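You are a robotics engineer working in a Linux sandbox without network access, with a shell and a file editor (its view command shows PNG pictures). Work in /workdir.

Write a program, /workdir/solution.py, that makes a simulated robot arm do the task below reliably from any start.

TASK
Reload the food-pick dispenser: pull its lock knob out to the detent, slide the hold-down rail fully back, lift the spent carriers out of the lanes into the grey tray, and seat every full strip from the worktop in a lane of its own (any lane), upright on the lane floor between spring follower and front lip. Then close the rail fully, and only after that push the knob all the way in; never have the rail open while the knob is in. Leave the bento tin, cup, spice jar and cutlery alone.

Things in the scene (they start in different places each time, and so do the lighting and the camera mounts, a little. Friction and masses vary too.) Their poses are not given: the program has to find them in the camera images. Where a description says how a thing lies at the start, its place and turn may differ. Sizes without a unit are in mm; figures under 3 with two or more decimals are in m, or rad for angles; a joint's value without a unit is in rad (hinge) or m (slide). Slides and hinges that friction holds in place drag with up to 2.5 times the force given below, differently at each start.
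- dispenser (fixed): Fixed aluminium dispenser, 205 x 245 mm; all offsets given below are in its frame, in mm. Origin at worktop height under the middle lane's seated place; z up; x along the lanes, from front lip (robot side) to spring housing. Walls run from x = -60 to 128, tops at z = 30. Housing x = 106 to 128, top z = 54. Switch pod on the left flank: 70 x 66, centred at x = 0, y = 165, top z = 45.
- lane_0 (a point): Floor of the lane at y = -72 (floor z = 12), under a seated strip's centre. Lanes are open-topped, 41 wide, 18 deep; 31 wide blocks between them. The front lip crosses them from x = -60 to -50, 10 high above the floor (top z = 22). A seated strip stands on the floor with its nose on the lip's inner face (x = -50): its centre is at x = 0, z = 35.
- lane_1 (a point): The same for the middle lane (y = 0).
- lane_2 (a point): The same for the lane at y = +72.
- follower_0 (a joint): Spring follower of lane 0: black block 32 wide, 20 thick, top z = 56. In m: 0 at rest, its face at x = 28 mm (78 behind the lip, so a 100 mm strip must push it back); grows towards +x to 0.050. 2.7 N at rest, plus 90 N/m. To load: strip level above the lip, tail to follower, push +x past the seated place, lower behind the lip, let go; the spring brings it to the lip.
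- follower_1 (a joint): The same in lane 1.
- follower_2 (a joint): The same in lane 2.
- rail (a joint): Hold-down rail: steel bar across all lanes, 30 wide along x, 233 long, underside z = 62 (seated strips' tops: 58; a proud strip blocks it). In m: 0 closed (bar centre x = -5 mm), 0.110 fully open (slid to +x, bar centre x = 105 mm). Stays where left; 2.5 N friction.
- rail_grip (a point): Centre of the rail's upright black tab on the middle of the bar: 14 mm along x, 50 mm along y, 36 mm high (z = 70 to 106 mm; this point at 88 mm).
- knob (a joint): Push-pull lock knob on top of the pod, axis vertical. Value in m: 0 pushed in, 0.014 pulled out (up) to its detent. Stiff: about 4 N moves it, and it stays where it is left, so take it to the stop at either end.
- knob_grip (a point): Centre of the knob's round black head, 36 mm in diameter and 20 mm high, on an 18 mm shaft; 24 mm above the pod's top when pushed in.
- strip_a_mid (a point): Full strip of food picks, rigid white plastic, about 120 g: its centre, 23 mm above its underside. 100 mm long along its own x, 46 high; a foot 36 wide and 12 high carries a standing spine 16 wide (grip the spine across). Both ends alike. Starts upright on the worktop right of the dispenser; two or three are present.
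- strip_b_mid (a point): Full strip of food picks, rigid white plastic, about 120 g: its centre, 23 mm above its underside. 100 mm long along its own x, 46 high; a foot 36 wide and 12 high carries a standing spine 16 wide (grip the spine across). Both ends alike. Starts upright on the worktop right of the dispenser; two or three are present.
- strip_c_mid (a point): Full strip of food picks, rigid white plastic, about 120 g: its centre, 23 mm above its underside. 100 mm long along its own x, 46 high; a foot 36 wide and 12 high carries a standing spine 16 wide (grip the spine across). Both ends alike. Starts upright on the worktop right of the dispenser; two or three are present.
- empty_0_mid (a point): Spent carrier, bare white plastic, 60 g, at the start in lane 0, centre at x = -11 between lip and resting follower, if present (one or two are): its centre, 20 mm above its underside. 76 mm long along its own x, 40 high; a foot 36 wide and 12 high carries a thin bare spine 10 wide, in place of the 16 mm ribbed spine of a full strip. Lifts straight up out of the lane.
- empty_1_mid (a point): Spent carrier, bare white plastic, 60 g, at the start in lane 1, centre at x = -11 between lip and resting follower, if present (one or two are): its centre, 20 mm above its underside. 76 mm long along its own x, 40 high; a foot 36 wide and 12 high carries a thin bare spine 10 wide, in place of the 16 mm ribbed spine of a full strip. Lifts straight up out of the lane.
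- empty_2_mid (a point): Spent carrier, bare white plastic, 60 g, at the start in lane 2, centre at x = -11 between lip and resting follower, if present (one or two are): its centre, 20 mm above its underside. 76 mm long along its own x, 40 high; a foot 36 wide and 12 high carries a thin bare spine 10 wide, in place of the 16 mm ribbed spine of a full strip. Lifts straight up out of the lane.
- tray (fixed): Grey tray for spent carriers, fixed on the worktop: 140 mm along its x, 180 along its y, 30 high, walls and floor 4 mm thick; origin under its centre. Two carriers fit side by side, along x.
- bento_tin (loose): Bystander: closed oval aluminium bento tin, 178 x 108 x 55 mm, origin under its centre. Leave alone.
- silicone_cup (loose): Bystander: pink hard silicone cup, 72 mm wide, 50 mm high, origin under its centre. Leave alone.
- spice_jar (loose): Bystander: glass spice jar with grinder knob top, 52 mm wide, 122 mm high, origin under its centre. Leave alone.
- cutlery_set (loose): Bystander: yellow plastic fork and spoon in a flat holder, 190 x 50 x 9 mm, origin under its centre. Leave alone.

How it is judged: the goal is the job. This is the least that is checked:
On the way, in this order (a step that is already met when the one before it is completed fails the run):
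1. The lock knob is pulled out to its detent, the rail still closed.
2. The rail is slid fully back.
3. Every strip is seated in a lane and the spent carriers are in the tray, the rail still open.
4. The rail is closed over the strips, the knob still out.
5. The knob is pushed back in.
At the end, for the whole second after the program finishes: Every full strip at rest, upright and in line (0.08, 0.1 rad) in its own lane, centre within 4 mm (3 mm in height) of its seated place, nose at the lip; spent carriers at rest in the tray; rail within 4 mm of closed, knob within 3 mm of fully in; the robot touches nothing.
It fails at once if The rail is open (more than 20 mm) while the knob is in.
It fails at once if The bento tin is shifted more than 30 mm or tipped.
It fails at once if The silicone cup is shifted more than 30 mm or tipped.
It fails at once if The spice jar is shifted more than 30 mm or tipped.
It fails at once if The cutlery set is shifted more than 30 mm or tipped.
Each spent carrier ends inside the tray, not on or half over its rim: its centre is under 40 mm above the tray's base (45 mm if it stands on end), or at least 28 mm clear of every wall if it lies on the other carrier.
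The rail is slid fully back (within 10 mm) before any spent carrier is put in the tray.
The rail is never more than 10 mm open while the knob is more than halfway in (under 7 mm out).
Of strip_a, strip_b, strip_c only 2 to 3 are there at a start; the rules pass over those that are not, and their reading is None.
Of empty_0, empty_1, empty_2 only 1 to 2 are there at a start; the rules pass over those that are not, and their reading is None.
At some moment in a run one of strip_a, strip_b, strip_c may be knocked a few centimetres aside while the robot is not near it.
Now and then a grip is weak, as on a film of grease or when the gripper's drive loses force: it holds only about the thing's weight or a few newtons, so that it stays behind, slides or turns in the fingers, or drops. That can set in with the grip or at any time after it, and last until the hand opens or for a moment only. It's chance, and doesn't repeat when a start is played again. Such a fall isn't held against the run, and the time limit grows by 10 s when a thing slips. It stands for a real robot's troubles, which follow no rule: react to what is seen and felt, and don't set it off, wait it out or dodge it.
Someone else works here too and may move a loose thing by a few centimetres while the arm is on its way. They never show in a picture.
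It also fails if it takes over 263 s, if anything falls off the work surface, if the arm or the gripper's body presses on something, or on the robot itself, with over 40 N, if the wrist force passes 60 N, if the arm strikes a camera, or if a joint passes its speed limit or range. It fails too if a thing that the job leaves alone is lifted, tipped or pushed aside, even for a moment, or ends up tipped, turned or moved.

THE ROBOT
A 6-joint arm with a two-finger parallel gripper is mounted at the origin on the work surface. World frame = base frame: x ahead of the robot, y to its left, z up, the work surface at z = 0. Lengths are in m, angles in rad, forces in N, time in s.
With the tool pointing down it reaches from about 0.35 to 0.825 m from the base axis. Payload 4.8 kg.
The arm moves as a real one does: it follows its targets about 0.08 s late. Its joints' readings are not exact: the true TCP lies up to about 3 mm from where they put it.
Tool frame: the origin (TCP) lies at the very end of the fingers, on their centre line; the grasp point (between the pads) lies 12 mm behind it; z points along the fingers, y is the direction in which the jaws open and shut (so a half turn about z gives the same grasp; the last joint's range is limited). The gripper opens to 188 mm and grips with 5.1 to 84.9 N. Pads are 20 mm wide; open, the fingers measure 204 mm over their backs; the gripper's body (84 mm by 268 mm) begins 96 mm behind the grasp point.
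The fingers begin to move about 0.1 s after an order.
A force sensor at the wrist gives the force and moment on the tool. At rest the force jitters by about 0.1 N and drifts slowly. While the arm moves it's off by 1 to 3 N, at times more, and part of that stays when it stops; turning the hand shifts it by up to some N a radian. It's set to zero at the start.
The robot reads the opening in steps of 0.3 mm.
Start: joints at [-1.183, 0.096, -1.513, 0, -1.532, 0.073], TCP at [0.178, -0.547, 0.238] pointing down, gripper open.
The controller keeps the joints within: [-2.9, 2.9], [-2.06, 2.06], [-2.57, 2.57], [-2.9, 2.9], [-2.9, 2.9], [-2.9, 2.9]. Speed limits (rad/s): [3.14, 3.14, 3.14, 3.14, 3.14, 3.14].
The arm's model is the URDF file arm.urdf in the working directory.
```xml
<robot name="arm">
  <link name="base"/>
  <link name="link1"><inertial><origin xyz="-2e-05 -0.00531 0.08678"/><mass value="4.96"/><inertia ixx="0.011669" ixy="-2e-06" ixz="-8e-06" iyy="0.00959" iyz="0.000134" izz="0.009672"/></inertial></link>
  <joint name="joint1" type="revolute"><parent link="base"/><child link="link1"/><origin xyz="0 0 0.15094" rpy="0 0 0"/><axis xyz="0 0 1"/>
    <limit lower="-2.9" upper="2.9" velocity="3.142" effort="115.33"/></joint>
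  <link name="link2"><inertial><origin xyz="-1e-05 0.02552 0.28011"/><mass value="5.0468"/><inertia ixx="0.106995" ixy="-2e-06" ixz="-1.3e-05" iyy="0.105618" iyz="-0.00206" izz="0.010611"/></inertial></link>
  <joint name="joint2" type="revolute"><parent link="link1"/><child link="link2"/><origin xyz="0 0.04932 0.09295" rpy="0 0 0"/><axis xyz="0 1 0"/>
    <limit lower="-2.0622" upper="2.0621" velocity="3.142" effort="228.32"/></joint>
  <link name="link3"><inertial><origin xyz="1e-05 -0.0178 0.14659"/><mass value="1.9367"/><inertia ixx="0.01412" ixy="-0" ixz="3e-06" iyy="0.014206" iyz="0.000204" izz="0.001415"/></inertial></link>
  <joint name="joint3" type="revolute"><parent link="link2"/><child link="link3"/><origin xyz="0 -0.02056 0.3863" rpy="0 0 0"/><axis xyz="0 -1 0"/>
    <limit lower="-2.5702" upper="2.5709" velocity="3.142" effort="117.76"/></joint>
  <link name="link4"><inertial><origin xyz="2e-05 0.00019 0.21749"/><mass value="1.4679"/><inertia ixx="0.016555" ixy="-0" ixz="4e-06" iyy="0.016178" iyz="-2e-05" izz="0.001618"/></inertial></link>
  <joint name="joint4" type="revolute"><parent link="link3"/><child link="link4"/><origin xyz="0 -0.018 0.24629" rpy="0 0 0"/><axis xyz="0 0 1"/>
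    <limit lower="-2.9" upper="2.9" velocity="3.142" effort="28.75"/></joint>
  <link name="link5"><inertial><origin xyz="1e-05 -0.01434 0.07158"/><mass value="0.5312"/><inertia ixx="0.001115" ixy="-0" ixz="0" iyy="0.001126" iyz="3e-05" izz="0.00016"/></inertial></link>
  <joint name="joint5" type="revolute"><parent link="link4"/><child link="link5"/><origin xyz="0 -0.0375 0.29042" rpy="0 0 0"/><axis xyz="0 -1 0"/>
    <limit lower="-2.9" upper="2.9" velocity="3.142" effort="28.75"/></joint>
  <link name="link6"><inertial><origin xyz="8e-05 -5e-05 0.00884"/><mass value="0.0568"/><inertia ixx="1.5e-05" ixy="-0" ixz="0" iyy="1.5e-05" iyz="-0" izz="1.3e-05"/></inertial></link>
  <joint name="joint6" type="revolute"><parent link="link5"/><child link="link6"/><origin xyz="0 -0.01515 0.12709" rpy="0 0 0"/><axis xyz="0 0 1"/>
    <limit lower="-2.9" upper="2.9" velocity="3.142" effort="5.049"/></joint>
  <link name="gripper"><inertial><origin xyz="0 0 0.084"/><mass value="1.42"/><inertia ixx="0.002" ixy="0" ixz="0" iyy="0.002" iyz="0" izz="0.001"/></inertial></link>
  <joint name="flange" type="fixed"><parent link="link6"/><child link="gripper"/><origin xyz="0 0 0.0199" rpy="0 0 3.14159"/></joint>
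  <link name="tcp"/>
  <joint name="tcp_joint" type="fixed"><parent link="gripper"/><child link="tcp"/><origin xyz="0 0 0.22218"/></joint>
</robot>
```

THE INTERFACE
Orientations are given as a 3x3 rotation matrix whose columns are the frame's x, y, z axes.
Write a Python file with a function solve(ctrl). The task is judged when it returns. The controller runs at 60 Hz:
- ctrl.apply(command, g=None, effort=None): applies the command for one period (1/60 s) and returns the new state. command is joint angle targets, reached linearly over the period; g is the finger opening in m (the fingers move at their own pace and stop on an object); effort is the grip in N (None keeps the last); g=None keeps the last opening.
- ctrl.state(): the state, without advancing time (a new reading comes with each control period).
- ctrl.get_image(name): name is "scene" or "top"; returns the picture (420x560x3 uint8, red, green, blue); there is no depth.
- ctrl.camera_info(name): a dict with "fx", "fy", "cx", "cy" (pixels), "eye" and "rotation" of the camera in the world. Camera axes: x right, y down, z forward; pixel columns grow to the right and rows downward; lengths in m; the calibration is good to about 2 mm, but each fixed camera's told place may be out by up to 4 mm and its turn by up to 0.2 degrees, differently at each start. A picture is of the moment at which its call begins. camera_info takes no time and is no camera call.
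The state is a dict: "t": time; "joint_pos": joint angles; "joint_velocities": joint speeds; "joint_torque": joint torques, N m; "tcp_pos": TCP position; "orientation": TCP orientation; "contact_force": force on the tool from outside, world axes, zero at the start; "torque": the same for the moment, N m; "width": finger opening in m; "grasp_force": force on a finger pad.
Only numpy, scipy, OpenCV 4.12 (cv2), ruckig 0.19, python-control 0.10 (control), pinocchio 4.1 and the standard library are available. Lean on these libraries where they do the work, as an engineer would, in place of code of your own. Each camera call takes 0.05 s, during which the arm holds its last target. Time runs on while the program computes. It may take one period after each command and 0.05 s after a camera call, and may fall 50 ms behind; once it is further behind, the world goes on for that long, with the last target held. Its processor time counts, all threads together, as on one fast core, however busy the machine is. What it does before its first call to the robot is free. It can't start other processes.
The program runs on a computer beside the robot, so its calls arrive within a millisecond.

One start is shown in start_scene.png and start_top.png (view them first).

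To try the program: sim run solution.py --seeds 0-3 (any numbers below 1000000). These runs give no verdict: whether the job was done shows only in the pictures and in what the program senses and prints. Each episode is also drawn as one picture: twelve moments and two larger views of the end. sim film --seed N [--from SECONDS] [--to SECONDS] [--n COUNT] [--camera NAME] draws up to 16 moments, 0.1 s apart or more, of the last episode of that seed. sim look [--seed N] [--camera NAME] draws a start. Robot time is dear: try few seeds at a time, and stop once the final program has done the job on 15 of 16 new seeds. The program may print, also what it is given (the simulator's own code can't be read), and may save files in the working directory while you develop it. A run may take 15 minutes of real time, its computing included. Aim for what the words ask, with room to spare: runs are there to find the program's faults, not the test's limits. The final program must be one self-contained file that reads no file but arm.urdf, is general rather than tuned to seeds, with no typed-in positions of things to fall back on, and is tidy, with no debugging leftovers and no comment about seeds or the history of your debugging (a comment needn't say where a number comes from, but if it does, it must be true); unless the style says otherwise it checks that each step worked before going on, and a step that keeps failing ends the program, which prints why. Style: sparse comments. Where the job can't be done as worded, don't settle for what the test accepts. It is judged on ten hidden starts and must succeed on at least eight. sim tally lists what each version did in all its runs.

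```bash
cd /workdir; ls -la; sim --help; sim run --help; nproc; python3 -c "import cv2,scipy;print(cv2.__version__,scipy.__version__)"
```

View /workdir/start_scene.png

View /workdir/start_top.png

```text
total 652
drwxr-xr-x  3 agent agent   4096 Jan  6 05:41 .
drwxr-xr-x 23 root  root    4096 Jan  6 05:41 ..
-rw-r--r--  1 agent agent   3037 Jan  1  1970 arm.urdf
drwxr-xr-x  2 agent agent   4096 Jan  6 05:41 pics
-rw-r--r--  1 agent agent 353699 Jan  1  1970 start_scene.png
-rw-r--r--  1 agent agent 294721 Jan  1  1970 start_top.png
usage: sim [-h] {run,look,film,tally} ...

positional arguments:
  {run,look,film,tally}

options:
  -h, --help            show this help message and exit
usage: sim run [-h] [--seeds SEEDS] [--film] program

positional arguments:
  program

options:
  -h, --help     show this help message and exit
  --seeds SEEDS
  --film
4
4.12.0 1.16.1
```

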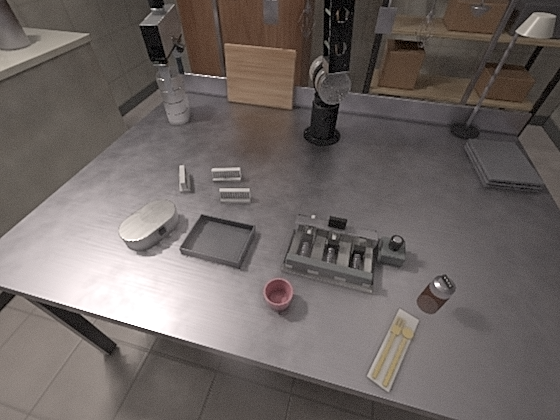

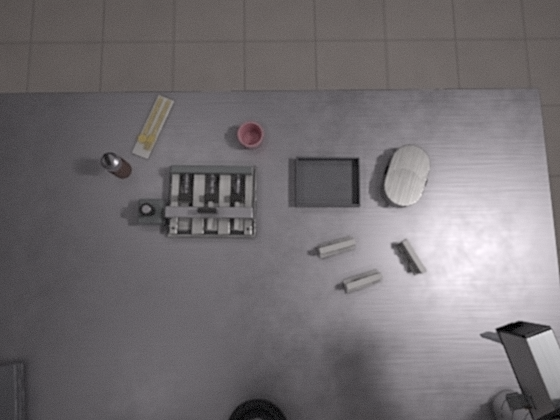

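```bash
cd /workdir; ls -la pics; sim look --help; sim film --help; sim tally; for s in 1 2 3; do sim look --seed $s; done; python3 -c "import matplotlib; print('mpl')"
```

```bash
cd /workdir; python3 -c "
import cv2,numpy as np
a=cv2.imread('start_top.png');b=cv2.imread('start_scene.png')
cv2.imwrite('z1.png',np.vstack([cv2.resize(a[150:250,120:280],None,fx=7,fy=7,interpolation=cv2.INTER_CUBIC),cv2.resize(b[200:300,265:425],None,fx=7,fy=7,interpolation=cv2.INTER_CUBIC)]))
cv2.imwrite('z2.png',np.vstack([cv2.resize(a[220:310,290:450],None,fx=7,fy=7,interpolation=cv2.INTER_CUBIC),cv2.resize(b[155:275,130:290],None,fx=7,fy=7,interpolation=cv2.INTER_CUBIC)]))
"
```

View /workdir/z1.png

View /workdir/z2.png

```text
total 8
drwxr-xr-x 2 agent agent 4096 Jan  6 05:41 .
drwxr-xr-x 3 agent agent 4096 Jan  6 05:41 ..
usage: sim look [-h] [--seed SEED] [--camera CAMERA]

options:
  -h, --help       show this help message and exit
  --seed SEED
  --camera CAMERA
usage: sim film [-h] [--seed SEED] [--from START] [--to STOP] [--n N]
                [--camera CAMERA]

options:
  -h, --help       show this help message and exit
  --seed SEED
  --from START
  --to STOP
  --n N
  --camera CAMERA
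no runs yet
picture: /workdir/pics/look_1.png
picture: /workdir/pics/look_2.png
picture: /workdir/pics/look_3.png
mpl
```

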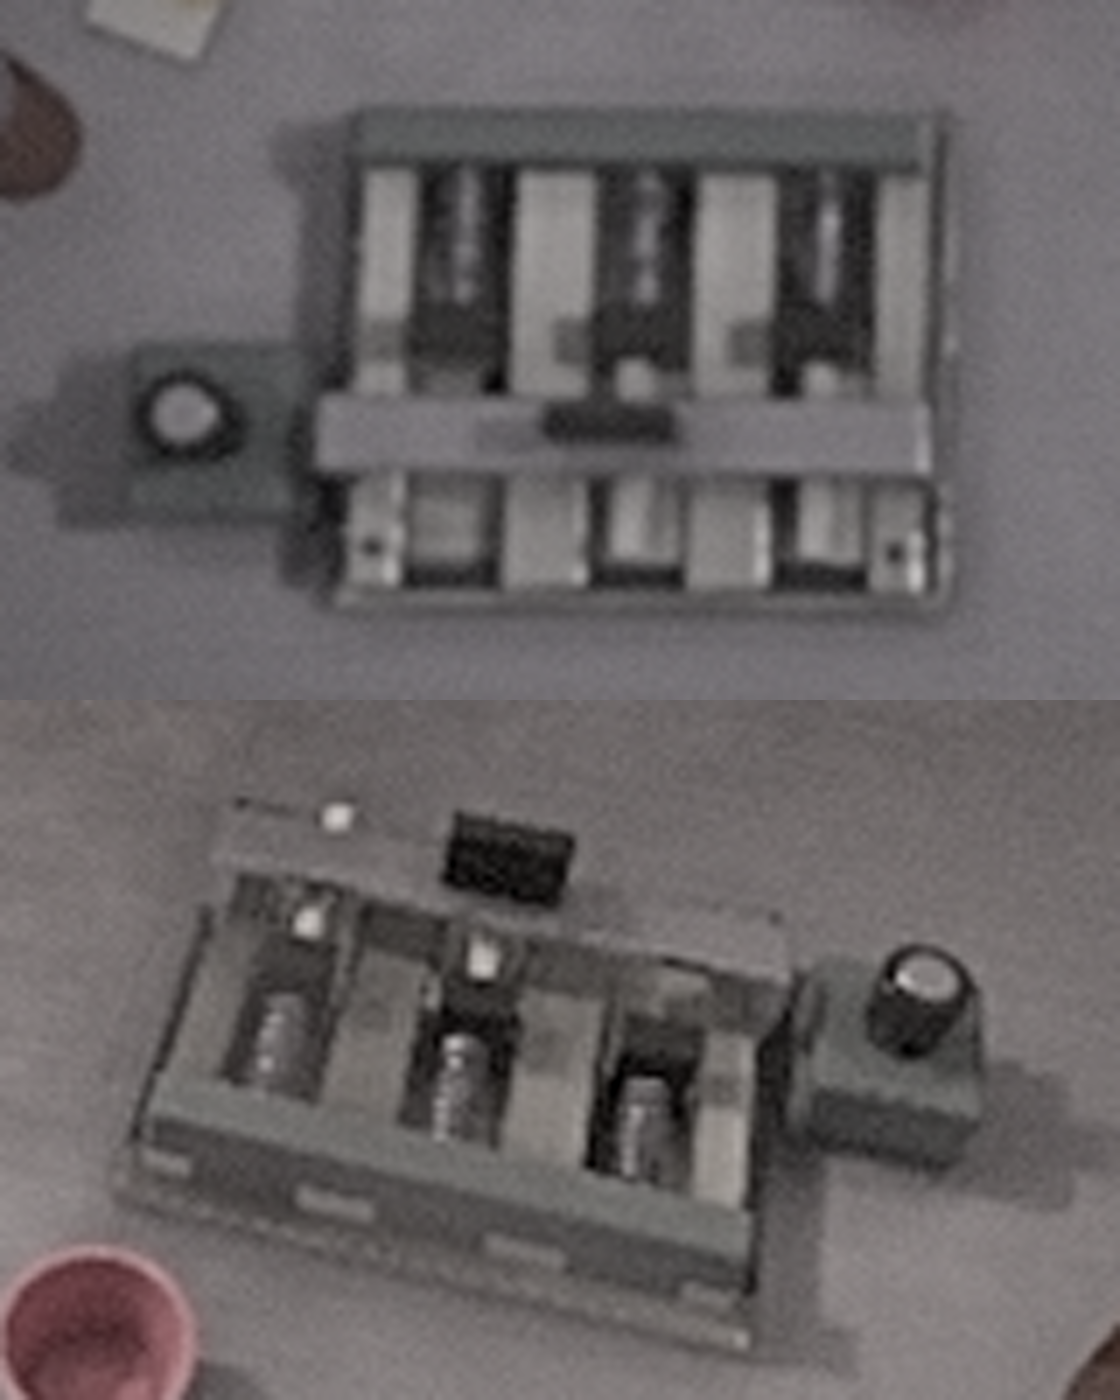

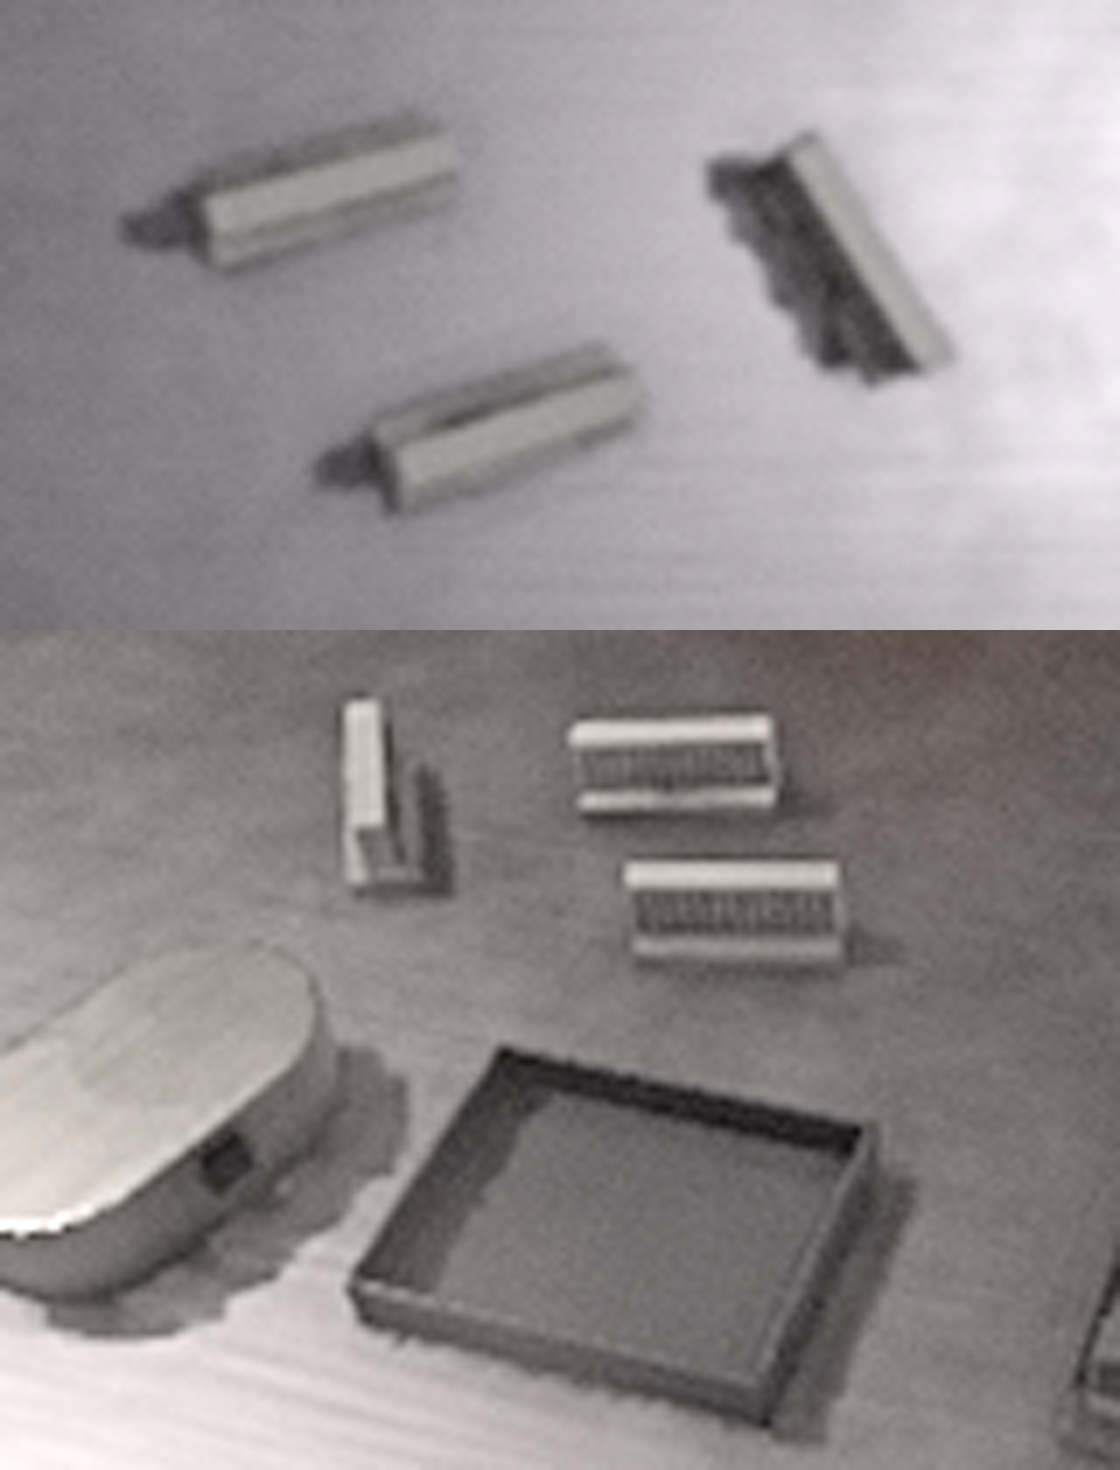

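View /workdir/pics/look_1.png

View /workdir/pics/look_2.png

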